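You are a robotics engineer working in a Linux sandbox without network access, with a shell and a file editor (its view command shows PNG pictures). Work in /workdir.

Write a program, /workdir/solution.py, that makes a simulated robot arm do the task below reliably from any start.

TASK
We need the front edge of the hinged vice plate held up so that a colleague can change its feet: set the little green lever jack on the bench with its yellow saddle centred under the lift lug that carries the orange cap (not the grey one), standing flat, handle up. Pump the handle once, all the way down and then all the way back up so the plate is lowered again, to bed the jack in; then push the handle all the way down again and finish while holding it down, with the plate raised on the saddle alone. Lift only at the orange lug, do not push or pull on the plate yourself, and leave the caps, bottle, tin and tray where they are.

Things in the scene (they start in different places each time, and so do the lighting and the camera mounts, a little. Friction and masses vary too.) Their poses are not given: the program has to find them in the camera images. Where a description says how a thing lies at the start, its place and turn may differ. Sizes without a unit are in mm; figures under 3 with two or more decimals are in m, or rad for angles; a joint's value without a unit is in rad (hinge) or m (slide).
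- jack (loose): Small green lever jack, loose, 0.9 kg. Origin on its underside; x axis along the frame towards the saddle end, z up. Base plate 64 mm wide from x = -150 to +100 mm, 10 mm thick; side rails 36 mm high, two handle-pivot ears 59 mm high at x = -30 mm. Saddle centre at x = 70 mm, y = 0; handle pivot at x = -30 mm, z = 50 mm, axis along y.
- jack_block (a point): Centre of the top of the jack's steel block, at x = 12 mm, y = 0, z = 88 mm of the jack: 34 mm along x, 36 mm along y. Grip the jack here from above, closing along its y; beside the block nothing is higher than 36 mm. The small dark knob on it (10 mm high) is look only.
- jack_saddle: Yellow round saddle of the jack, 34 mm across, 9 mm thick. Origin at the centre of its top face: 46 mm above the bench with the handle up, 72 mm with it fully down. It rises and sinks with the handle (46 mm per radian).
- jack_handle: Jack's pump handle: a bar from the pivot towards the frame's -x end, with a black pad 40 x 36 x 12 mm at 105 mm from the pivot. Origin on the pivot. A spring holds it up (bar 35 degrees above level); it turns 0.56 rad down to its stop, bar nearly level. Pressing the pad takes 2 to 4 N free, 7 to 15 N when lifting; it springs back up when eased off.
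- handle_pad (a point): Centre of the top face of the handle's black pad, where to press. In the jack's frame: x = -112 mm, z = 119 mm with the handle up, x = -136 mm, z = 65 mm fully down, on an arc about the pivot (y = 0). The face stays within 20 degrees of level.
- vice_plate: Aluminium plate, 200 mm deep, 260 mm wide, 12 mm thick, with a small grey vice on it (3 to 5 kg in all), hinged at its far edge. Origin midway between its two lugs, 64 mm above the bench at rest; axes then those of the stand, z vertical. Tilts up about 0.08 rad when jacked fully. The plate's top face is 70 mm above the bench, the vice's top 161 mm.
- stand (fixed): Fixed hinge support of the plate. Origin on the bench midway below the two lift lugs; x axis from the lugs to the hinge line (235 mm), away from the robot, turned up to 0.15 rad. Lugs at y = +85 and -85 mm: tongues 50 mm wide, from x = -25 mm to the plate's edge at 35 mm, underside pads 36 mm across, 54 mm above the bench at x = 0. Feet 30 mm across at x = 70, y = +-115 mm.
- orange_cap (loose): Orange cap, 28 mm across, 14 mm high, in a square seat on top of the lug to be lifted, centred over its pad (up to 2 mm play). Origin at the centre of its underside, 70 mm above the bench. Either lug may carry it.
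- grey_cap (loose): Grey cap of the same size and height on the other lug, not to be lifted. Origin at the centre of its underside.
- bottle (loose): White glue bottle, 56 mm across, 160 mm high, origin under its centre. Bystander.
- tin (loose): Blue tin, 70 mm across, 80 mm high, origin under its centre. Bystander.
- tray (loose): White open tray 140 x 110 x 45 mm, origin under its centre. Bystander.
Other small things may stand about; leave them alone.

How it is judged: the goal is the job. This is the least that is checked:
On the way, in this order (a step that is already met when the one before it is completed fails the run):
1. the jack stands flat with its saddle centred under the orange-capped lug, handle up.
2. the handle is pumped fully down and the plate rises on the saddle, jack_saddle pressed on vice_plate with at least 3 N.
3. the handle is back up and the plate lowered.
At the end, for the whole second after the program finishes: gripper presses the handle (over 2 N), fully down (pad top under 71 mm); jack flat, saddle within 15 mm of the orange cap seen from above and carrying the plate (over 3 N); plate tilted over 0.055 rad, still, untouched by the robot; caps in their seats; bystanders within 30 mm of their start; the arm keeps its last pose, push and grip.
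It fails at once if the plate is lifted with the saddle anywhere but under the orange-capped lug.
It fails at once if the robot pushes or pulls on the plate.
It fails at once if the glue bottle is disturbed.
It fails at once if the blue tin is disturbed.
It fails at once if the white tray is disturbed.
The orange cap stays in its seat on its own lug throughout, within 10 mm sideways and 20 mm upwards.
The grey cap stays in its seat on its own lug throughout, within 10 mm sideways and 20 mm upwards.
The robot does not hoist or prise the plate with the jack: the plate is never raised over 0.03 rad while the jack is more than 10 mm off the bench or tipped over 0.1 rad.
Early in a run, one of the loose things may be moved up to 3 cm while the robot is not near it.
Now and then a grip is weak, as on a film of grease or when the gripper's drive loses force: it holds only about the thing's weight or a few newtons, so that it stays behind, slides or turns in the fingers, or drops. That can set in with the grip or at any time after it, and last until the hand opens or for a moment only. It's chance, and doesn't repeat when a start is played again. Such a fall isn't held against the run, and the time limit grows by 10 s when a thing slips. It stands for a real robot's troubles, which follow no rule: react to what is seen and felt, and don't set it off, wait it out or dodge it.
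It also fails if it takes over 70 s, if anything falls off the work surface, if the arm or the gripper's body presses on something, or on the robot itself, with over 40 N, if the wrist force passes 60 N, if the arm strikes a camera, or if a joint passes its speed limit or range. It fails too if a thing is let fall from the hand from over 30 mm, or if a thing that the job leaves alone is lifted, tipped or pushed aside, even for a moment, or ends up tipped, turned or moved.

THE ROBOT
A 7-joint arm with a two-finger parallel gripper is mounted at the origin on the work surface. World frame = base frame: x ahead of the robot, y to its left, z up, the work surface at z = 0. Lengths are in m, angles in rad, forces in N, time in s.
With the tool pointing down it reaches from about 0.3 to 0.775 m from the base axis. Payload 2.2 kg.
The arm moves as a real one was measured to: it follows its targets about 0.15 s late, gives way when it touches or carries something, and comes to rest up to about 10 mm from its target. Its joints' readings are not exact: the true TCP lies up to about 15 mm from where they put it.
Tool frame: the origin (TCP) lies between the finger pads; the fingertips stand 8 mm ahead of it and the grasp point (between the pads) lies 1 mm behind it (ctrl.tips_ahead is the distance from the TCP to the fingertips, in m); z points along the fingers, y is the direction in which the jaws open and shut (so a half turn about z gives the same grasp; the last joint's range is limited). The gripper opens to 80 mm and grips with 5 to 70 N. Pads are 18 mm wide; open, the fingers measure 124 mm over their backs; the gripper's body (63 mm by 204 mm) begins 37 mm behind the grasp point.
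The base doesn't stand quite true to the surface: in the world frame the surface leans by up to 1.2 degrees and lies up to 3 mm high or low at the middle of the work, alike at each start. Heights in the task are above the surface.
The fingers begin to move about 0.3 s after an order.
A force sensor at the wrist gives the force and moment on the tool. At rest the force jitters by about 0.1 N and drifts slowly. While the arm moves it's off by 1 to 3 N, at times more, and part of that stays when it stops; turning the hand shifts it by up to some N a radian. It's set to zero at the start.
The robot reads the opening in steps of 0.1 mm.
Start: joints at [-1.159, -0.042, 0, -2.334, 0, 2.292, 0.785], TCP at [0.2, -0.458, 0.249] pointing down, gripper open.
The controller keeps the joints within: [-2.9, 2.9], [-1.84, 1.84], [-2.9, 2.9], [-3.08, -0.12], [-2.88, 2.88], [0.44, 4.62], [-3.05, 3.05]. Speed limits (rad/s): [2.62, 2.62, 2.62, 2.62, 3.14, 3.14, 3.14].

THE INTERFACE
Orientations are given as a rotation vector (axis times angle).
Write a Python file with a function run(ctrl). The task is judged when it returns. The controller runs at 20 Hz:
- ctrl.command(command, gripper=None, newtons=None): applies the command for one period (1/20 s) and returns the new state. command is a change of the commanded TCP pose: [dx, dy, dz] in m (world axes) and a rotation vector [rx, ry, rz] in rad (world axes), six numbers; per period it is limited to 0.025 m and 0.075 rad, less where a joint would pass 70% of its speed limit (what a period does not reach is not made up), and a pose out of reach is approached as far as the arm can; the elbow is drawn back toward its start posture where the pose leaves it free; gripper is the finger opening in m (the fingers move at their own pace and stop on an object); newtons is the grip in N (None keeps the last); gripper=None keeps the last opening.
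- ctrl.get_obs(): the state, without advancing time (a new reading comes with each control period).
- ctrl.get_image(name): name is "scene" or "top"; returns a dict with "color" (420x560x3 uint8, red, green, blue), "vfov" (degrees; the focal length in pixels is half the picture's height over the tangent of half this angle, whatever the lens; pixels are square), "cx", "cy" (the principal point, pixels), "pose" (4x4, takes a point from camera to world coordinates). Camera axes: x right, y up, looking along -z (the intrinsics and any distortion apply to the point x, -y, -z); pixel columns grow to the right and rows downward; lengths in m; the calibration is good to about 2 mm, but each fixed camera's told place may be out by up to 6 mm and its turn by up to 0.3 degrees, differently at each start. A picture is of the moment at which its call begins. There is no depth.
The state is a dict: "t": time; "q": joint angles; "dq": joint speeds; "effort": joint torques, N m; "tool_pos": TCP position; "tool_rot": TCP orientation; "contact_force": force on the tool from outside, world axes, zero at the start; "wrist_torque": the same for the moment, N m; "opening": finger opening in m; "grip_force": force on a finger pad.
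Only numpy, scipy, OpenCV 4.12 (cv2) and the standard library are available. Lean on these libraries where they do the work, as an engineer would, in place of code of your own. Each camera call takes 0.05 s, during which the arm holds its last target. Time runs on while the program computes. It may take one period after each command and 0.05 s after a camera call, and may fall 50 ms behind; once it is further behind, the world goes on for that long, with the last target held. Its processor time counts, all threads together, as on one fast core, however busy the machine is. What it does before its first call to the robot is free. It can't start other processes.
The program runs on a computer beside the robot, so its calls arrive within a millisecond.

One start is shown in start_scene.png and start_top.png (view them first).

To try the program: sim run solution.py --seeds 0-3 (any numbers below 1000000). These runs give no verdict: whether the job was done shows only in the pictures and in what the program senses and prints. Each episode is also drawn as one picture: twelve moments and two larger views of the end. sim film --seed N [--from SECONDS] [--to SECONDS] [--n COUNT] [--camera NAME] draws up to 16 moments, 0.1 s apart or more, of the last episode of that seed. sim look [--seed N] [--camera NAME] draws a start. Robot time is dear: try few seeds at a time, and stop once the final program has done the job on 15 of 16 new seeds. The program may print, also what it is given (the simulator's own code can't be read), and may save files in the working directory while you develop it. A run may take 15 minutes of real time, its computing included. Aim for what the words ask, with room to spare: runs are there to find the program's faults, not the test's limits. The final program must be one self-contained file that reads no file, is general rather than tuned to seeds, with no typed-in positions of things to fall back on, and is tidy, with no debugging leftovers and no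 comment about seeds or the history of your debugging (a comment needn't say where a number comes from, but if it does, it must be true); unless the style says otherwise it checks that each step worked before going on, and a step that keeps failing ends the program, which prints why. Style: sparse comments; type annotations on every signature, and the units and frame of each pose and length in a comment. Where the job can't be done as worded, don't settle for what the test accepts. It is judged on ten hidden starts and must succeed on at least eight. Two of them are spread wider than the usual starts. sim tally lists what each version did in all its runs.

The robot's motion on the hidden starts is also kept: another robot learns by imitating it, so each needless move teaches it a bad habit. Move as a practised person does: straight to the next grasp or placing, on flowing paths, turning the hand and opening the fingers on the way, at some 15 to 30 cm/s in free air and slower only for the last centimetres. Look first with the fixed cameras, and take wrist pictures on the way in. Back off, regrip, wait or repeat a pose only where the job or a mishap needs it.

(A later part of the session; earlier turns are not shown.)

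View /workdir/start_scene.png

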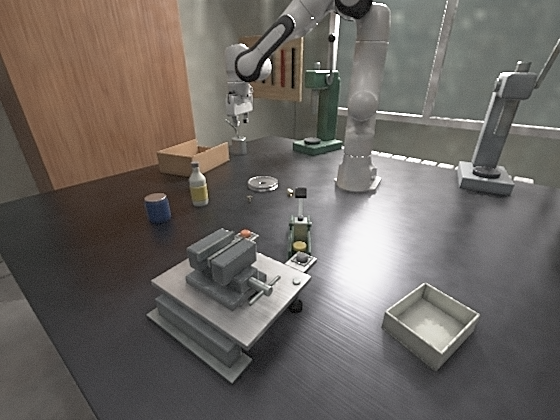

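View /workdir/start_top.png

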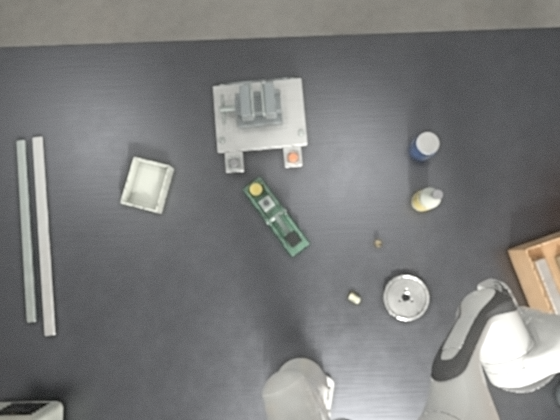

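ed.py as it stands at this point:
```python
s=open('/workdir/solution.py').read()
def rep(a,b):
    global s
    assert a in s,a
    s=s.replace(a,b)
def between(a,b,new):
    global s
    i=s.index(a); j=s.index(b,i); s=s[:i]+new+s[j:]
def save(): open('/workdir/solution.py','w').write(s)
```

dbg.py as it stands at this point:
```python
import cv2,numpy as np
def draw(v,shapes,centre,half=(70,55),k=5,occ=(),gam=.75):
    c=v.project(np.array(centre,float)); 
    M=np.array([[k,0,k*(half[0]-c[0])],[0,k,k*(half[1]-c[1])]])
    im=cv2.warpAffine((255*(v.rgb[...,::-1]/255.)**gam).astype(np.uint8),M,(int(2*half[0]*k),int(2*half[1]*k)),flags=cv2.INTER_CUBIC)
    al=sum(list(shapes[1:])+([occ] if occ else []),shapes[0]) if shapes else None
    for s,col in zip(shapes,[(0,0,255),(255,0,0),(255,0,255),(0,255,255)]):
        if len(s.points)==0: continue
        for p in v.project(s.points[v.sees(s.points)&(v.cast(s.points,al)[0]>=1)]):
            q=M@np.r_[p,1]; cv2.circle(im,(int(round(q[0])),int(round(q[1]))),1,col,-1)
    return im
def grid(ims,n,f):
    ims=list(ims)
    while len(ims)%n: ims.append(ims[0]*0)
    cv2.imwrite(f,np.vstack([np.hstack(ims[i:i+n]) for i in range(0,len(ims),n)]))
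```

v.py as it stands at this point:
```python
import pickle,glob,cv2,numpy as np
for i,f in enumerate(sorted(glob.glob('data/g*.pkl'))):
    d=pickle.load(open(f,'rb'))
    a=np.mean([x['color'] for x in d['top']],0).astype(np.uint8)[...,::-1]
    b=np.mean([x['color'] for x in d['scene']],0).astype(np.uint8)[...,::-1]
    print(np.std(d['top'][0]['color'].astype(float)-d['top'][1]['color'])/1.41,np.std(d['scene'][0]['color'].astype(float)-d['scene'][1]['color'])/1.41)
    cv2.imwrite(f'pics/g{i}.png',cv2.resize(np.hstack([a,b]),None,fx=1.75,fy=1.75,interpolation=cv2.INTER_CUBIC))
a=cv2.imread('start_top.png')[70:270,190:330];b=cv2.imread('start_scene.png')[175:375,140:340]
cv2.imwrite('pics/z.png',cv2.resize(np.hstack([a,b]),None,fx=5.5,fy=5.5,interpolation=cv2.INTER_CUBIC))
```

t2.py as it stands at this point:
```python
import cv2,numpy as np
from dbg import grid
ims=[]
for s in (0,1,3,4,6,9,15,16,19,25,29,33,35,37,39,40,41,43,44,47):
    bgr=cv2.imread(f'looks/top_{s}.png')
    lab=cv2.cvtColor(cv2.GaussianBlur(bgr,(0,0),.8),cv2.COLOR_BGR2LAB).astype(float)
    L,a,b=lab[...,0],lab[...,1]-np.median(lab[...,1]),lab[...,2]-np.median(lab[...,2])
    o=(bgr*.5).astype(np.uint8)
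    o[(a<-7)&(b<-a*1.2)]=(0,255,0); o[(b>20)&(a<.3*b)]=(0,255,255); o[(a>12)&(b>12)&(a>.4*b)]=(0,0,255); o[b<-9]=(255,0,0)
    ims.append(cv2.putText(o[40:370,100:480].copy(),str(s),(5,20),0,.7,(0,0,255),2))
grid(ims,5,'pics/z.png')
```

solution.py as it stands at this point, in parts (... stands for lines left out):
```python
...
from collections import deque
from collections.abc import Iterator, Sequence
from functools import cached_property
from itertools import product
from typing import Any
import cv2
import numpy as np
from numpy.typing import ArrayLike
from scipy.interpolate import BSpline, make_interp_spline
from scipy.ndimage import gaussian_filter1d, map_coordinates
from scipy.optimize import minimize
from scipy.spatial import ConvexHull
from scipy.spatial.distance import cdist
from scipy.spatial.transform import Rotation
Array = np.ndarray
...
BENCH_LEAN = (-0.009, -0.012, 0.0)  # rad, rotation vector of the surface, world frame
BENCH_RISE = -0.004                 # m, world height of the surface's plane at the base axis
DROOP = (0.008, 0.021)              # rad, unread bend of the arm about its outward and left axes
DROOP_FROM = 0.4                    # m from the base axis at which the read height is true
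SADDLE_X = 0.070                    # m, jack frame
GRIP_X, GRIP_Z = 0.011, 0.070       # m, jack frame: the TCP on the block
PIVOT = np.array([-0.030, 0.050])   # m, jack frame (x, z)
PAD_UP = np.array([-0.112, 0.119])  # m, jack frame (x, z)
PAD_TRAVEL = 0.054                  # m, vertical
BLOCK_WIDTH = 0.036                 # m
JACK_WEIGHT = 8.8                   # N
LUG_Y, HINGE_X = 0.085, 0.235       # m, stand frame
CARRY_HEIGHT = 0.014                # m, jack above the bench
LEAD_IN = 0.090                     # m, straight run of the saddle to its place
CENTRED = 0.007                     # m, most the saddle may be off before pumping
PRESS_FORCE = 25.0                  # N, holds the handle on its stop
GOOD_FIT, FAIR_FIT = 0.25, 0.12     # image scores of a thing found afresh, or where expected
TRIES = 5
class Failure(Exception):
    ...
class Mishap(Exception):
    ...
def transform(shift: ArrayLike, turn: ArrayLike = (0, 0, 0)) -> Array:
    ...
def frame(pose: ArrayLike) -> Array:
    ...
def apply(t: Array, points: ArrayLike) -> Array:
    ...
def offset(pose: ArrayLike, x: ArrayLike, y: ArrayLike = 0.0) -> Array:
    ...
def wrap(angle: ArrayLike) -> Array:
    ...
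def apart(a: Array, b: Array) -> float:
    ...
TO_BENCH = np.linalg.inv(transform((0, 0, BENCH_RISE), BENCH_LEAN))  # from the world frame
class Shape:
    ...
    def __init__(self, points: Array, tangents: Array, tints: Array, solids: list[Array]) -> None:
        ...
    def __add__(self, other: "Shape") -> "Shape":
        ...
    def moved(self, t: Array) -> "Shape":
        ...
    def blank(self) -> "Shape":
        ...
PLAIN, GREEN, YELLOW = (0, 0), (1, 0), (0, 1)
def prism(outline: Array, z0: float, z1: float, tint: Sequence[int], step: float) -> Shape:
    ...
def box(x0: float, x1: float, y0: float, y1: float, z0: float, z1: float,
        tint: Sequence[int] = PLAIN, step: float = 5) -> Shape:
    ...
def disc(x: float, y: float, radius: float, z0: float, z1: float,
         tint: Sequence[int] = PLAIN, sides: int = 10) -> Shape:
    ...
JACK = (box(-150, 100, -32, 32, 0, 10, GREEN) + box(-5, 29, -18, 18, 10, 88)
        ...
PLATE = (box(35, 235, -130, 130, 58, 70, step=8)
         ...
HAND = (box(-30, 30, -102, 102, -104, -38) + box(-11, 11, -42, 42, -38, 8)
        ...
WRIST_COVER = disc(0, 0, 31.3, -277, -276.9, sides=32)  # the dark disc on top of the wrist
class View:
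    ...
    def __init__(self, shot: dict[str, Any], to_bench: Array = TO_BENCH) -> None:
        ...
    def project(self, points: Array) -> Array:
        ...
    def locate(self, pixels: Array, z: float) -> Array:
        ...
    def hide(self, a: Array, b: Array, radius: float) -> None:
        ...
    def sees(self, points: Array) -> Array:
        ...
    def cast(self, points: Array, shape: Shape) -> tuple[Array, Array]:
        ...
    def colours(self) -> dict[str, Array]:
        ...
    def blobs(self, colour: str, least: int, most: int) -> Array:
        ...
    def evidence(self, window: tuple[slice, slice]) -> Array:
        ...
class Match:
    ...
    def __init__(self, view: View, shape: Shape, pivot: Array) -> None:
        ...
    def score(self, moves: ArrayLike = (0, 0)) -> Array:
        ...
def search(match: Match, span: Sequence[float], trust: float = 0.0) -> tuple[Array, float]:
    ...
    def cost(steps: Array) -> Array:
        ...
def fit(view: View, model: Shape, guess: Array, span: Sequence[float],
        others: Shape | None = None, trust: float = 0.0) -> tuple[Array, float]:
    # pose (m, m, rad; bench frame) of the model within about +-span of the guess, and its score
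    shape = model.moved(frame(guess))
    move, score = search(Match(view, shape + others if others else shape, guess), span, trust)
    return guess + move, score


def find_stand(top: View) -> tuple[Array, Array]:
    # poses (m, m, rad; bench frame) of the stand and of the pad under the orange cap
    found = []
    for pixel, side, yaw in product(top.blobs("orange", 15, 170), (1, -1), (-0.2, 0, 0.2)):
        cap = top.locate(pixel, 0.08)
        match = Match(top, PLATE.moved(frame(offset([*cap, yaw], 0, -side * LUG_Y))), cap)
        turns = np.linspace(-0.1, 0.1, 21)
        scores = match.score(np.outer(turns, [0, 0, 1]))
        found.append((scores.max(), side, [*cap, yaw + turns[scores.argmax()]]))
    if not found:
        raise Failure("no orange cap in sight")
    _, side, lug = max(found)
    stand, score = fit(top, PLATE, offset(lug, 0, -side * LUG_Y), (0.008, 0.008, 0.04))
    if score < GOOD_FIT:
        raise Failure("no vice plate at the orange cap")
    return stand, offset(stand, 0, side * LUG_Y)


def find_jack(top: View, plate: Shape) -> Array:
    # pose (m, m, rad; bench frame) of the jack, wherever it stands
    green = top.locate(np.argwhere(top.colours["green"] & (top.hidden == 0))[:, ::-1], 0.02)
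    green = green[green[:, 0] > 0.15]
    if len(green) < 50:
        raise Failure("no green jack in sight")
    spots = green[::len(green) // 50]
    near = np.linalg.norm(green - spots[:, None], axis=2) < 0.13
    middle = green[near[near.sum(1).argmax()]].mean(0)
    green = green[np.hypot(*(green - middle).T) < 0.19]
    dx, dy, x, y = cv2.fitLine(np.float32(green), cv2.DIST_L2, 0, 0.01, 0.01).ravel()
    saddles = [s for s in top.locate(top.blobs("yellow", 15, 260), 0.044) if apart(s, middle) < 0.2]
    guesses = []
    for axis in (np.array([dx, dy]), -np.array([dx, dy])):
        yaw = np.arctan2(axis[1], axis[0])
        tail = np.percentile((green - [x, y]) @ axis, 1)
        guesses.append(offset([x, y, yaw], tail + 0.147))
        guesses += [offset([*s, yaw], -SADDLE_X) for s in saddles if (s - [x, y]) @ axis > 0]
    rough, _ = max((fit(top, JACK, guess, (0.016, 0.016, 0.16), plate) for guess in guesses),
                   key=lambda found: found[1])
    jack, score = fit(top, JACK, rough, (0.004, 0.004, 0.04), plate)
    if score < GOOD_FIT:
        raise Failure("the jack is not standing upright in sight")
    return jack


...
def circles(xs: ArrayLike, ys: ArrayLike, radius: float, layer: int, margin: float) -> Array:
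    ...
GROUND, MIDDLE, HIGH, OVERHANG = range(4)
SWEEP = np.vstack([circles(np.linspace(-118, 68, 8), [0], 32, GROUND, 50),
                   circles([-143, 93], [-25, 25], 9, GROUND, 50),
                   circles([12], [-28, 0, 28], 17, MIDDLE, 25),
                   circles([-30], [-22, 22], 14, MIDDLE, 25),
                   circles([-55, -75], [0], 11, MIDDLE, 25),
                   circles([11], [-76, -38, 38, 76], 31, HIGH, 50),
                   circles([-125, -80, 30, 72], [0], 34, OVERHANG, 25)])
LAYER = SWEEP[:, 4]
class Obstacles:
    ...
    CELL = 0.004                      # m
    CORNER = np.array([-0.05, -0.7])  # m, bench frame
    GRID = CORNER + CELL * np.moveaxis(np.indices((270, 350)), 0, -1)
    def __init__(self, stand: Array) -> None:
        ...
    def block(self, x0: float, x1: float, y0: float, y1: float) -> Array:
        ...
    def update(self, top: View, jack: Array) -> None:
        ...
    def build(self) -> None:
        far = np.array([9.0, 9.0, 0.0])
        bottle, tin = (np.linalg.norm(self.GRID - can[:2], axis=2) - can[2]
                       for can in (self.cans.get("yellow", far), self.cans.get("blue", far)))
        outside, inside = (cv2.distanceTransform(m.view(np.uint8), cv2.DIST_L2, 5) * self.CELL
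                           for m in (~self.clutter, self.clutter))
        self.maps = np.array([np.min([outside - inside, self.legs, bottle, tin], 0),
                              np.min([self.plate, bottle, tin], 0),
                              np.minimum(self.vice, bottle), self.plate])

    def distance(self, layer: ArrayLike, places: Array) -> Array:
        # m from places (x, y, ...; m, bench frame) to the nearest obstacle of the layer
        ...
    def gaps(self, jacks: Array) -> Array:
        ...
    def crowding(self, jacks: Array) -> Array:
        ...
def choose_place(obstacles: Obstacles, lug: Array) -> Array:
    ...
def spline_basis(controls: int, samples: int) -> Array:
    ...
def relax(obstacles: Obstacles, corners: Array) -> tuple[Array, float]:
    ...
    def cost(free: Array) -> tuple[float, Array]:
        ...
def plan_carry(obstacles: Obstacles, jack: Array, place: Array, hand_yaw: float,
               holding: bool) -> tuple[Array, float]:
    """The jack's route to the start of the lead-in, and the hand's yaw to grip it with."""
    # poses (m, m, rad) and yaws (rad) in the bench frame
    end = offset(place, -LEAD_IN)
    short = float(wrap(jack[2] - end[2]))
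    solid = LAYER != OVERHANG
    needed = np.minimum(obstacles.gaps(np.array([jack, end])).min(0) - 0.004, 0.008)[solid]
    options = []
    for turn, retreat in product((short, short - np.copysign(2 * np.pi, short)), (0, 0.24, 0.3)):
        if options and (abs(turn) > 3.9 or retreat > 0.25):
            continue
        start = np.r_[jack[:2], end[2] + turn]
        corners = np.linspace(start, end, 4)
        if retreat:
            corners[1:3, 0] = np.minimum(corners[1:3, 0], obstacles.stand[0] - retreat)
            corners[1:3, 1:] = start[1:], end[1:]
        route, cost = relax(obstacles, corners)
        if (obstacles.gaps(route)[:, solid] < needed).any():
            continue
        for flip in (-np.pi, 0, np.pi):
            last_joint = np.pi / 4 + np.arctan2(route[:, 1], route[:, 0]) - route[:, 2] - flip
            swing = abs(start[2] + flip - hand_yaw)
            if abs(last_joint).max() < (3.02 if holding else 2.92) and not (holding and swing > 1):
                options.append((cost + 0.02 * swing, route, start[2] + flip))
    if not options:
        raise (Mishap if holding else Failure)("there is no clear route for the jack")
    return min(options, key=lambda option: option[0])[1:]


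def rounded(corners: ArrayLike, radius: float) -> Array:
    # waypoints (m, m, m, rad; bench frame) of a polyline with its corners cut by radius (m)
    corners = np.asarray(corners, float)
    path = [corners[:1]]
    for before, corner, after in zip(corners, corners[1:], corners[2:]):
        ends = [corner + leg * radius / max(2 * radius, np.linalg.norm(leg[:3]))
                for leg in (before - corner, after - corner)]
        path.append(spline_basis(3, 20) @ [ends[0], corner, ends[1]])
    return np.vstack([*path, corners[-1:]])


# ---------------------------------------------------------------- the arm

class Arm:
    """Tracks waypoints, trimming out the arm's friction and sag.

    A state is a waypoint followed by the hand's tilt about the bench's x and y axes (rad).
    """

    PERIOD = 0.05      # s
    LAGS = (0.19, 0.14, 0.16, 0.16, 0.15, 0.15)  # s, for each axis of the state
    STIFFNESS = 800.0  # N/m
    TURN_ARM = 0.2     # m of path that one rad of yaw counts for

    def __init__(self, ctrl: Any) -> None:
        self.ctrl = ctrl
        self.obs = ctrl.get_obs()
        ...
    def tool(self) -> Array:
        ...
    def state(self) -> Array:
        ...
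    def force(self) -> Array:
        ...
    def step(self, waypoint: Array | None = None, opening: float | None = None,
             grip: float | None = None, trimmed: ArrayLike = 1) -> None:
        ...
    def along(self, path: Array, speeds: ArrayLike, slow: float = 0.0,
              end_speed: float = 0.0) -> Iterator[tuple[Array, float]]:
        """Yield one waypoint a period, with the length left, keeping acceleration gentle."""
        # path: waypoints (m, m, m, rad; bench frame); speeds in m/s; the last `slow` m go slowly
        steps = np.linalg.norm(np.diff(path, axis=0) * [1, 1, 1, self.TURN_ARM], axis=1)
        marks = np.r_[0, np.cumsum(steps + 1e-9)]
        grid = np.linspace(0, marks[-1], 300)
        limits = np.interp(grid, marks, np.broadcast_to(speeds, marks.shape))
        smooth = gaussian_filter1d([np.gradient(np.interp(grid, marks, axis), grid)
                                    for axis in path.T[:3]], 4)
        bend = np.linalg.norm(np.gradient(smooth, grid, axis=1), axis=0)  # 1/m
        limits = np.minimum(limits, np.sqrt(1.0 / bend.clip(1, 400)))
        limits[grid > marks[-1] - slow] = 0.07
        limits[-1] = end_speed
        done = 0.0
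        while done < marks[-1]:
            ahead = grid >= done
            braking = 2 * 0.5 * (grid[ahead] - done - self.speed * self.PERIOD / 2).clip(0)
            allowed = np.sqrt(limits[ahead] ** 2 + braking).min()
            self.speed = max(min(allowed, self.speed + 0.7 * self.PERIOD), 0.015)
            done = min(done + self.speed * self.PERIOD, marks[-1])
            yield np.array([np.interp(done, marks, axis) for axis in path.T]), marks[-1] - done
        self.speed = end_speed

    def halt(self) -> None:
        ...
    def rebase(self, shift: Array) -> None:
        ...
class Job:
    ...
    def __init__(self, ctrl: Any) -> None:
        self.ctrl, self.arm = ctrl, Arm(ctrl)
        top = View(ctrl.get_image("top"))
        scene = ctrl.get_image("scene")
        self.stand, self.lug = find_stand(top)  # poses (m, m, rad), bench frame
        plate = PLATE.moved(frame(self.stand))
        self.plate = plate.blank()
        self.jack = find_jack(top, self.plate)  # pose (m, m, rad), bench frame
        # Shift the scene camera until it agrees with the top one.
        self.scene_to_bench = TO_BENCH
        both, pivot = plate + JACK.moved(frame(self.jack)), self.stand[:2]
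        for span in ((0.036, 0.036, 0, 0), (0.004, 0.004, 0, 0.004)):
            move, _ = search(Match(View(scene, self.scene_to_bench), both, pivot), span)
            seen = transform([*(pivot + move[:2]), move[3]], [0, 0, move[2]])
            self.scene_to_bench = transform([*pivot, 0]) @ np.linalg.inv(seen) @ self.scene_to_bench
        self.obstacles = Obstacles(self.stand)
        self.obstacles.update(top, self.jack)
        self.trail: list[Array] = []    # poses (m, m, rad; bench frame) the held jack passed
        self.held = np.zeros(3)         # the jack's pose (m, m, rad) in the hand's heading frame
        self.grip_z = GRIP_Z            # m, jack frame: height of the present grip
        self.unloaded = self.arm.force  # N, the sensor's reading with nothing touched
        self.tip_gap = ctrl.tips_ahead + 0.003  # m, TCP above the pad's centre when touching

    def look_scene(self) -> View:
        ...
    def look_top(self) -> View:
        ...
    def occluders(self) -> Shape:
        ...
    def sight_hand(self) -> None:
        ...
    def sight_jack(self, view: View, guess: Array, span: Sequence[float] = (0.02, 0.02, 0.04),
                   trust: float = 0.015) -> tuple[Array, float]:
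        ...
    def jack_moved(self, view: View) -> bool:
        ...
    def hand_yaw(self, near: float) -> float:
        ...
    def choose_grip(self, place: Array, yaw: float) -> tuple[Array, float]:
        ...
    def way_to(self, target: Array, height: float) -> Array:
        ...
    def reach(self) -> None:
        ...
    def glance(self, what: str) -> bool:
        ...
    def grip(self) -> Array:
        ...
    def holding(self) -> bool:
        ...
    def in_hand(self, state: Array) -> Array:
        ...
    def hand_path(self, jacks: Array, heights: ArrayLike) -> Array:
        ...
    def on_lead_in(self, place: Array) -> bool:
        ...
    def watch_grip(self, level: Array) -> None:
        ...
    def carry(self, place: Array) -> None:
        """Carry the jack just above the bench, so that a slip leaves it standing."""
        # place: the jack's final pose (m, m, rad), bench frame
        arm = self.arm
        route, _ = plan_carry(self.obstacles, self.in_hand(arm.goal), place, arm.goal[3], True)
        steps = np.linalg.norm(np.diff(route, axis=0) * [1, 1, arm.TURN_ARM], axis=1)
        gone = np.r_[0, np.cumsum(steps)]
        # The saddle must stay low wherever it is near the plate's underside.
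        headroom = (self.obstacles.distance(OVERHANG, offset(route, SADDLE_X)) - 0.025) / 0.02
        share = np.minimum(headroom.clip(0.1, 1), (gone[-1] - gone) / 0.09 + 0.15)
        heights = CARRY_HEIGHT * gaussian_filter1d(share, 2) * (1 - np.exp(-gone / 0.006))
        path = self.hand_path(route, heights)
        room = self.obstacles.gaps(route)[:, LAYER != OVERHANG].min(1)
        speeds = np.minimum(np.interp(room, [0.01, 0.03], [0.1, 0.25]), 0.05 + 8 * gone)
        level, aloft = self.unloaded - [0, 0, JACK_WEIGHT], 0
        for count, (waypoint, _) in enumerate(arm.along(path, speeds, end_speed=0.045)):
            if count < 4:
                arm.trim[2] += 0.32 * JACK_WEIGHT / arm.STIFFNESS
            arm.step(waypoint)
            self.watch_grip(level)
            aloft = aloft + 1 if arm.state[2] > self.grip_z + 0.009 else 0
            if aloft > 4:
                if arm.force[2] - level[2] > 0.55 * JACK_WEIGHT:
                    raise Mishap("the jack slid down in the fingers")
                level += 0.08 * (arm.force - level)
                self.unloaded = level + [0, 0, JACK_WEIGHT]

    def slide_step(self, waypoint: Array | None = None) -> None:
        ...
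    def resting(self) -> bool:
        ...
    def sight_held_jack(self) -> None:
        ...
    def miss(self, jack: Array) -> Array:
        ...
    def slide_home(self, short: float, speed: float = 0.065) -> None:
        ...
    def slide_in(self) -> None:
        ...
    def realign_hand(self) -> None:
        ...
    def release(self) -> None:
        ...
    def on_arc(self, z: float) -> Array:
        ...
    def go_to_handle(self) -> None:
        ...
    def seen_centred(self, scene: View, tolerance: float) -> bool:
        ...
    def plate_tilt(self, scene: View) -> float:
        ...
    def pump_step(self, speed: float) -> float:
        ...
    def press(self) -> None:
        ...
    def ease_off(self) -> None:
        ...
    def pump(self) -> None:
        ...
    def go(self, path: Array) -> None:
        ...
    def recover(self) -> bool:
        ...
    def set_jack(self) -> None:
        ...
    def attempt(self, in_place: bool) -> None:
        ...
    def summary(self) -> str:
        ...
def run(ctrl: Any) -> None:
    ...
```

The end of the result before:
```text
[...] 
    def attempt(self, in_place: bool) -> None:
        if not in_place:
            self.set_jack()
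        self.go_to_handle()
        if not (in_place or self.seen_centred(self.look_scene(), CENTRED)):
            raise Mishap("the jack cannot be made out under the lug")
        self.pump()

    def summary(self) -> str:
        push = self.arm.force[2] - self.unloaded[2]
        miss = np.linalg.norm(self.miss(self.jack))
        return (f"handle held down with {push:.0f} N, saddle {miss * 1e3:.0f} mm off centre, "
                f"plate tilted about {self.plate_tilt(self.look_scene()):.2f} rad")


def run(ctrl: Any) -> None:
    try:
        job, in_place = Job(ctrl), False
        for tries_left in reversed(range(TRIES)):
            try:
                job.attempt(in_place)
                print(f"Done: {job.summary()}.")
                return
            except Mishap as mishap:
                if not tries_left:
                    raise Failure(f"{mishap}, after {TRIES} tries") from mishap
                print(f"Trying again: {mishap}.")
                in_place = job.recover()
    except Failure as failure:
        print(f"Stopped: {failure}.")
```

```bash
cd /workdir; python3 - <<'E'
from ed import *
between("def find_stand(","def find_jack(",'''def find_stand(top: View, scene: View) -> tuple[Array, Array]:
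    # poses (m, m, rad; bench frame) of the stand and of the pad under the orange cap
    for view, span in ((top, 0.008), (scene, 0.028)):  # m; the jack's handle may hide the cap
        caps = [cap for cap in view.locate(view.blobs("orange", 15, 300), 0.08)
                if 0.35 < cap[0] < 0.9 and abs(cap[1]) < 0.55]
        found = [(*fit(top, PLATE, offset([*cap, yaw], 0, -y), (span, span, 0.08)), y)
                 for cap, y, yaw in product(caps, (LUG_Y, -LUG_Y), (-0.24, -0.12, 0, 0.12, 0.24))]
        if found:
            rough, _, y = max(found, key=lambda entry: entry[1])
            stand, score = fit(top, PLATE, rough, (0.004, 0.004, 0.04))
            if score > PLATE_FIT:
                return stand, offset(stand, 0, y)
    raise Failure("no vice plate with an orange cap in sight")


''')
rep("TRIES = 5","PLATE_FIT = 0.4                     # least image score of the plate seen from above\nTRIES = 5")
rep("find_stand(top)  #","find_stand(top, View(scene))  #")
between("        far = np.array([9.0","                              np.min([self.plate, bottle",'''        outside, inside = (cv2.distanceTransform(m.view(np.uint8), cv2.DIST_L2, 5) * self.CELL
                           for m in (~self.clutter, self.clutter))
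        things = outside - inside
        # A bottle or tin that was not recognised could be any of the things.
        bottle, tin = (things if can is None else np.linalg.norm(self.GRID - can[:2], axis=2) - can[2]
                       for can in map(self.cans.get, ("yellow", "blue")))
        self.maps = np.array([np.min([things, self.legs, bottle, tin], 0),
''')
rep("bottle, tin = (things if can is None else np.linalg.norm(self.GRID - can[:2], axis=2) - can[2]","bottle, tin = (things if can is None\n                       else np.linalg.norm(self.GRID - can[:2], axis=2) - can[2]")
rep("    PERIOD = 0.05      # s\n    LAGS = (0.19, 0.14, 0.16, 0.16, 0.15, 0.15)  # s, for each axis of the state\n","    LAGS = (0.19, 0.14, 0.16, 0.16, 0.15, 0.15)  # s, for each axis of the state\n    SPEED_UP, BRAKE, CORNER = 0.7, 0.5, 1.0      # m/s^2\n    PERIOD = 0.05      # s\n")
rep("np.sqrt(1.0 / bend","np.sqrt(self.CORNER / bend");rep("2 * 0.5 * (grid","2 * self.BRAKE * (grid");rep("self.speed + 0.7 * self.PERIOD","self.speed + self.SPEED_UP * self.PERIOD")
rep("level += 0.08 * (arm.force - level)","level += 0.08 * (arm.force - level).clip(-1.5, 1.5)")
rep('''        start = np.r_[jack[:2], end[2] + turn]
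''','''        start = np.r_[jack[:2], end[2] + turn]  # retreat: m in front of the lugs, to turn there
''')
save()
E
awk 'length>100{print FILENAME": "FNR}' solution.py
cat > t14.py <<'E'
from solution import *; import pickle,glob,time
np.set_printoptions(precision=3,suppress=True,linewidth=200)
d=pickle.load(open(sorted(glob.glob('data/g*.pkl'))[0],'rb')); nom=d['top'][0]; sc=View(d['scene'][0]);R=[]
for s in range(200):
    v=View(dict(nom,color=cv2.imread(f'looks/top_{s}.png')[...,::-1].copy())); t=time.process_time()
    st,lug=find_stand(v,sc);t=time.process_time()-t;P=PLATE.moved(frame(st)).blank(); j=find_jack(v,P);ob=Obstacles(st);ob.update(v,j);ob.build();plan_carry(ob,j,choose_place(ob,lug),-1.16,False)
    cap=min(apart(c,lug) for c in v.locate(v.blobs('orange',15,300),.08))
    R.append([fit(v,PLATE,st,(0,0,0))[1],fit(v,JACK,j,(0,0,0),P)[1],cap,*ob.cans['yellow'][:2],*ob.cans['blue'][:2],t])
print(np.min(R,0),np.median(R,0),np.max(R,0),sep='\n')
v=View(nom); a=find_stand(v,sc); im=nom['color'].copy(); cv2.circle(im,tuple(v.project(np.r_[a[1][:2],.08]).round().astype(int).tolist()),8,(40,40,40),-1); print(a,find_stand(View(dict(nom,color=im)),sc))
E
OPENBLAS_NUM_THREADS=1 python3 t14.py
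```

```text
[ 0.481  0.471  0.     0.399 -0.413  0.554 -0.464  0.093]
[ 0.632  0.587  0.002  0.471 -0.333  0.639 -0.388  0.114]
[ 0.682  0.681  0.004  0.565 -0.273  0.736 -0.321  0.214]
(array([ 0.71 , -0.069, -0.15 ]), array([ 0.697, -0.153, -0.15 ])) (array([ 0.71 , -0.069, -0.151]), array([ 0.697, -0.153, -0.151]))
```

```bash
cd /workdir; sed -i 's/^PLATE_FIT = 0.4  /PLATE_FIT = 0.35 /' solution.py; sim run solution.py --seeds 5000-5007 | grep -v printed:
cat > ends.py <<'E'
import cv2,numpy as np,glob,sys,os
from dbg import grid
ims=[]
for s in eval(sys.argv[1]):
    im=cv2.imread(max(glob.glob(f'pics/film_*_{s}.png'),key=os.path.getmtime)); row=[]
    for k,(v,(y0,y1,x0,x1)) in enumerate(((im[675:,:600],(100,260,150,430)),(im[675:,600:],(200,330,170,430)))):
        lab=cv2.cvtColor(cv2.GaussianBlur(v,(0,0),1.8),cv2.COLOR_BGR2LAB)[...,1].astype(float); lab-=cv2.blur(lab,(25,25))
        y,x=np.unravel_index(lab[y0:y1,x0:x1].argmax(),(y1-y0,x1-x0));y+=y0;x+=x0
        row.append(cv2.resize(v[y-18:y+42,x-20:x+20],(200,300),interpolation=cv2.INTER_CUBIC) if k==0 else cv2.resize((255*(v[y-60:y+40,x-25:x+70]/255)**.75).astype(np.uint8),(285,300),interpolation=cv2.INTER_CUBIC))
    ims.append(cv2.putText(np.hstack(row),str(s),(5,18),0,.6,(0,0,255),2))
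grid(ims,4,'pics/z.png')
E
python3 ends.py "range(5000,5008)"
```

View /workdir/pics/z.png

```text
seed 5000: ran (17.17 s, 0.23 s of it while the program computed)
  peaks (forces smoothed over 0.04 s; joint_speed as a share of its limit): {'wrist_N': 27.36, 'joint_speed': 0.35}
    Done: handle held down with 23 N, saddle 5 mm off centre, plate tilted about 0.08 rad.
seed 5001: ran (17.84 s, 0.34 s of it while the program computed)
  peaks (forces smoothed over 0.04 s; joint_speed as a share of its limit): {'wrist_N': 28.31, 'joint_speed': 0.33}
    Done: handle held down with 23 N, saddle 2 mm off centre, plate tilted about 0.08 rad.
seed 5002: ran (16.31 s, 0.26 s of it while the program computed)
  peaks (forces smoothed over 0.04 s; joint_speed as a share of its limit): {'wrist_N': 28.95, 'joint_speed': 0.43}
    Done: handle held down with 23 N, saddle 1 mm off centre, plate tilted about 0.08 rad.
seed 5003: ran (16.68 s, 0.28 s of it while the program computed)
  peaks (forces smoothed over 0.04 s; joint_speed as a share of its limit): {'wrist_N': 27.6, 'joint_speed': 0.3}
    Done: handle held down with 23 N, saddle 1 mm off centre, plate tilted about 0.08 rad.
seed 5004: ran (17.07 s, 0.27 s of it while the program computed)
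  peaks (forces smoothed over 0.04 s; joint_speed as a share of its limit): {'wrist_N': 28.75, 'joint_speed': 0.44}
    Done: handle held down with 24 N, saddle 3 mm off centre, plate tilted about 0.08 rad.
seed 5005: ran (16.13 s, 0.28 s of it while the program computed)
  peaks (forces smoothed over 0.04 s; joint_speed as a share of its limit): {'wrist_N': 29.4, 'joint_speed': 0.32}
    Done: handle held down with 24 N, saddle 3 mm off centre, plate tilted about 0.08 rad.
seed 5006: ran (16.98 s, 0.28 s of it while the program computed)
  peaks (forces smoothed over 0.04 s; joint_speed as a share of its limit): {'wrist_N': 27.9, 'joint_speed': 0.43}
    Done: handle held down with 23 N, saddle 2 mm off centre, plate tilted about 0.08 rad.
seed 5007: ran (17.78 s, 0.28 s of it while the program computed)
  peaks (forces smoothed over 0.04 s; joint_speed as a share of its limit): {'wrist_N': 28.35, 'joint_speed': 0.39}
    Done: handle held down with 24 N, saddle 2 mm off centre, plate tilted about 0.08 rad.
seed 5000 drawn, picture: /workdir/pics/film_31_5000.png
seed 5001 drawn, picture: /workdir/pics/film_31_5001.png
seed 5002 drawn, picture: /workdir/pics/film_31_5002.png
seed 5003 drawn, picture: /workdir/pics/film_31_5003.png
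seed 5004 drawn, picture: /workdir/pics/film_31_5004.png
seed 5005 drawn, picture: /workdir/pics/film_31_5005.png
seed 5006 drawn, picture: /workdir/pics/film_31_5006.png
seed 5007 drawn, picture: /workdir/pics/film_31_5007.png
8 run
```

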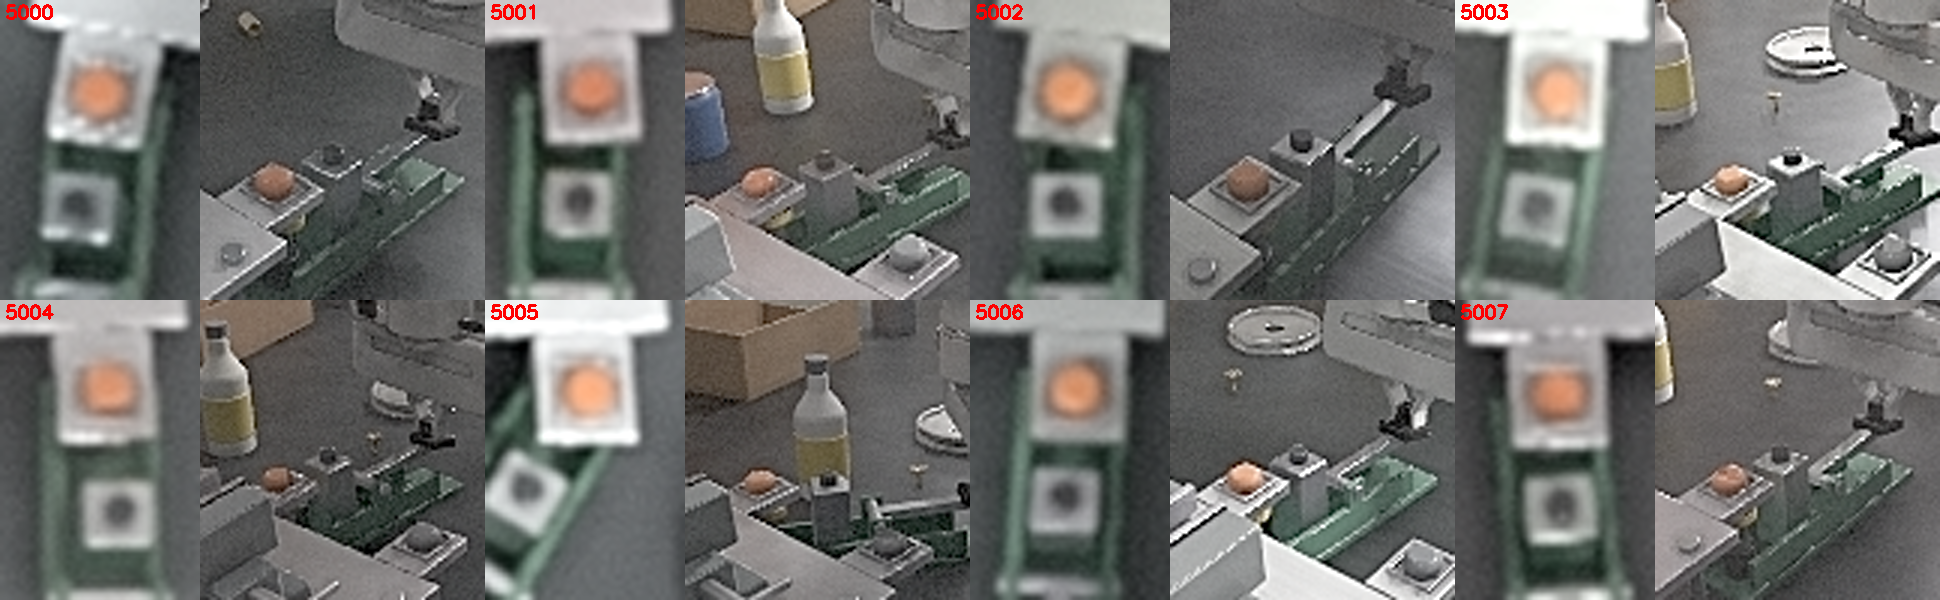

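```bash
cd /workdir; sim run solution.py --seeds 5008-5015 | grep -v -e printed: -e drawn; python3 ends.py "range(5008,5016)"; sim tally
```

View /workdir/pics/z.png

```text
seed 5008: ran (17.68 s, 0.28 s of it while the program computed)
  peaks (forces smoothed over 0.04 s; joint_speed as a share of its limit): {'wrist_N': 28.15, 'joint_speed': 0.35}
    Done: handle held down with 23 N, saddle 2 mm off centre, plate tilted about 0.08 rad.
seed 5009: ran (16.66 s, 0.31 s of it while the program computed)
  peaks (forces smoothed over 0.04 s; joint_speed as a share of its limit): {'wrist_N': 28.38, 'joint_speed': 0.34}
    Done: handle held down with 24 N, saddle 1 mm off centre, plate tilted about 0.08 rad.
seed 5010: ran (15.63 s, 0.33 s of it while the program computed)
  peaks (forces smoothed over 0.04 s; joint_speed as a share of its limit): {'wrist_N': 26.97, 'joint_speed': 0.39}
    Done: handle held down with 24 N, saddle 2 mm off centre, plate tilted about 0.08 rad.
seed 5011: ran (17.88 s, 0.33 s of it while the program computed)
  peaks (forces smoothed over 0.04 s; joint_speed as a share of its limit): {'wrist_N': 28.5, 'joint_speed': 0.31}
    Done: handle held down with 24 N, saddle 0 mm off centre, plate tilted about 0.08 rad.
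seed 5012: ran (19.28 s, 0.28 s of it while the program computed)
  peaks (forces smoothed over 0.04 s; joint_speed as a share of its limit): {'wrist_N': 28.81, 'joint_speed': 0.39}
    Trying again: the jack slid down in the fingers.
    Done: handle held down with 24 N, saddle 1 mm off centre, plate tilted about 0.08 rad.
seed 5013: ran (17.85 s, 0.3 s of it while the program computed)
  peaks (forces smoothed over 0.04 s; joint_speed as a share of its limit): {'wrist_N': 28.81, 'joint_speed': 0.45}
    Done: handle held down with 24 N, saddle 1 mm off centre, plate tilted about 0.08 rad.
seed 5014: ran (16.32 s, 0.23 s of it while the program computed)
  peaks (forces smoothed over 0.04 s; joint_speed as a share of its limit): {'wrist_N': 27.05, 'joint_speed': 0.4}
    Done: handle held down with 24 N, saddle 1 mm off centre, plate tilted about 0.08 rad.
seed 5015: ran (15.52 s, 0.28 s of it while the program computed)
  peaks (forces smoothed over 0.04 s; joint_speed as a share of its limit): {'wrist_N': 29.46, 'joint_speed': 0.45}
    Done: handle held down with 24 N, saddle 1 mm off centre, plate tilted about 0.08 rad.
8 run
version 1, grab.py: 2 runs, on seeds 0-1; peak wrist force 0 N, highest fall 0 mm, largest shift of a thing to be left alone 0 mm
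version 2, exp.py: 1 runs, on seeds 0; peak wrist force 26 N, highest fall 0 mm, largest shift of a thing to be left alone 0 mm
version 3, trial.py: 2 runs, on seeds 0-1; peak wrist force 35 N, highest fall 0 mm, largest shift of a thing to be left alone 0 mm
version 4, trial.py: 5 runs, on seeds 2-6; peak wrist force 29 N, highest fall 0 mm, largest shift of a thing to be left alone 0 mm
version 5, trial.py: 5 runs, on seeds 16,32,66,183,189; peak wrist force 34 N, highest fall 0 mm, largest shift of a thing to be left alone 0 mm
version 6, trial.py: 5 runs, on seeds 8-9,25,32,186; peak wrist force 28 N, highest fall 0 mm, largest shift of a thing to be left alone 0 mm
version 7, trial.py: 1 runs, on seeds 10; peak wrist force 28 N, highest fall 0 mm, largest shift of a thing to be left alone 0 mm
version 8, trial.py: 1 runs, on seeds 11; peak wrist force 29 N, highest fall 0 mm, largest shift of a thing to be left alone 0 mm
version 9, trial.py: 1 runs, on seeds 12; peak wrist force 26 N, highest fall 0 mm, largest shift of a thing to be left alone 0 mm
version 10, solution.py as it stands: 16 runs, on seeds 5000-5015; peak wrist force 30 N, highest fall 0 mm, largest shift of a thing to be left alone 0 mm
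```

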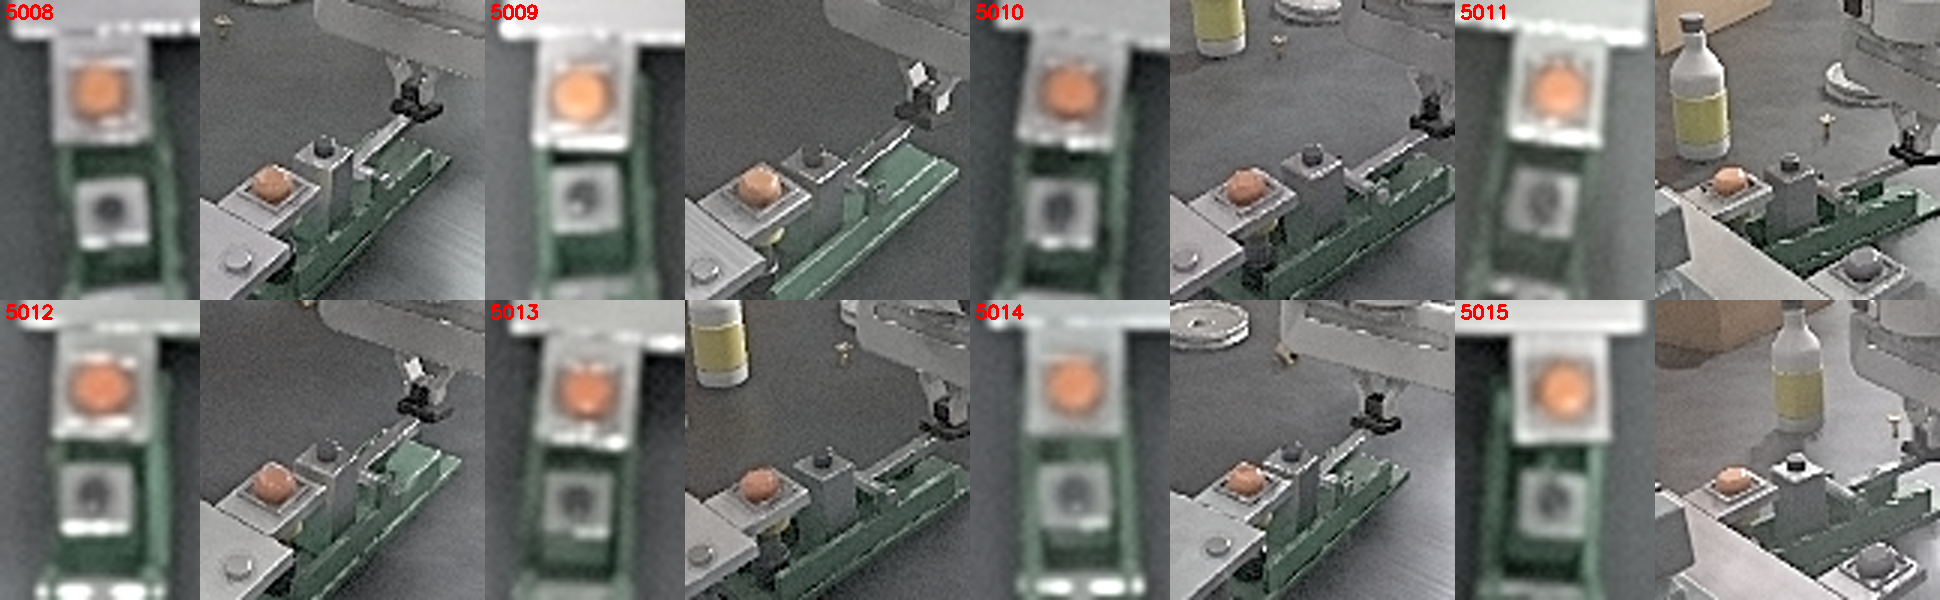

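```bash
cd /workdir; p=$(sim film --seed 5012 --from 4.5 --to 10.5 --n 12 --camera scene | grep -o '/workdir[^ ]*png'); cp $p pics/slip.png; python3 - <<'E'
import ast,re
s=open('solution.py').read(); t=ast.parse(s)
print('unannotated',[f.name for f in ast.walk(t) if isinstance(f,ast.FunctionDef) and (f.returns is None or any(a.annotation is None and a.arg!='self' for a in f.args.args))])
names=[f.name for f in ast.walk(t) if isinstance(f,ast.FunctionDef)]+re.findall(r'\b[A-Z_]{4,}\b',s)+[a.asname or a.name for n in t.body if isinstance(n,(ast.Import,ast.ImportFrom)) for a in n.names]
print('unused',{n for n in names if len(re.findall(r'\b%s\b'%n,s))<2})
E
grep -niE 'seed|pickle|open\(|debug|print\(' solution.py; sim tally | tail -1
```

View /workdir/pics/slip.png

```text
unannotated []
unused {'BFGS', 'CHAIN_APPROX_SIMPLE', '__add__', 'CC_STAT_AREA', 'MORPH_CLOSE', 'FILLED', 'RETR_EXTERNAL'}
1111:                print(f"Done: {job.summary()}.")
1116:                print(f"Trying again: {mishap}.")
1119:        print(f"Stopped: {failure}.")
version 10, solution.py as it stands: 16 runs, on seeds 5000-5015; peak wrist force 30 N, highest fall 0 mm, largest shift of a thing to be left alone 0 mm
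```

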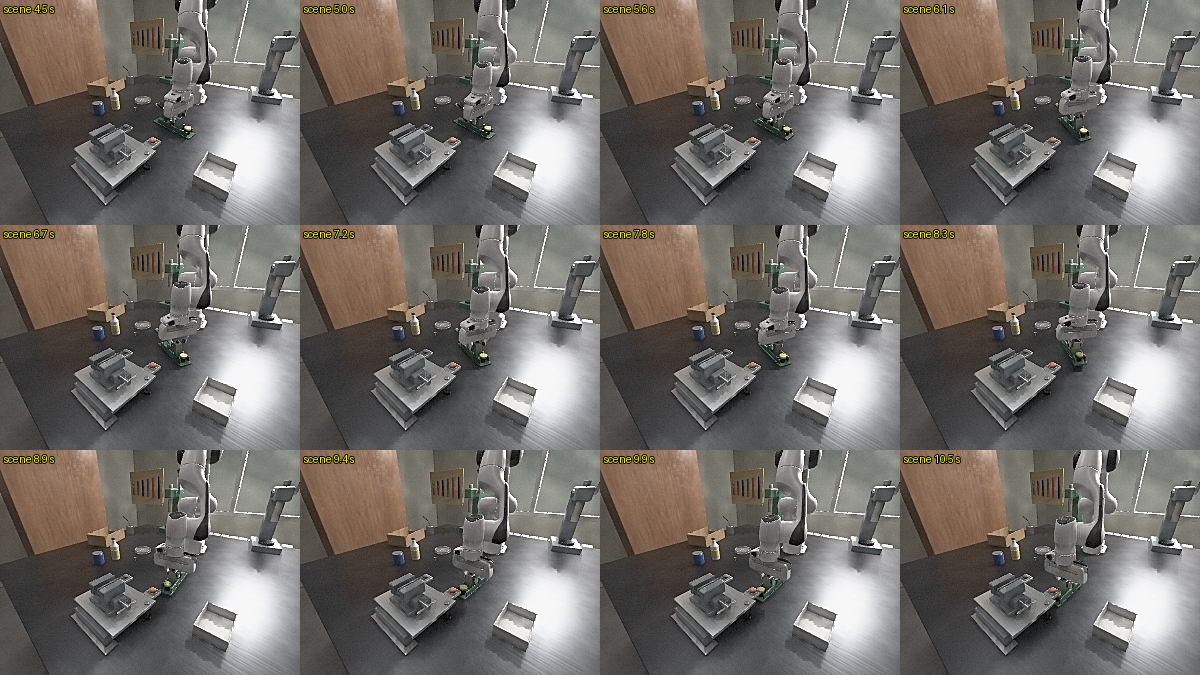

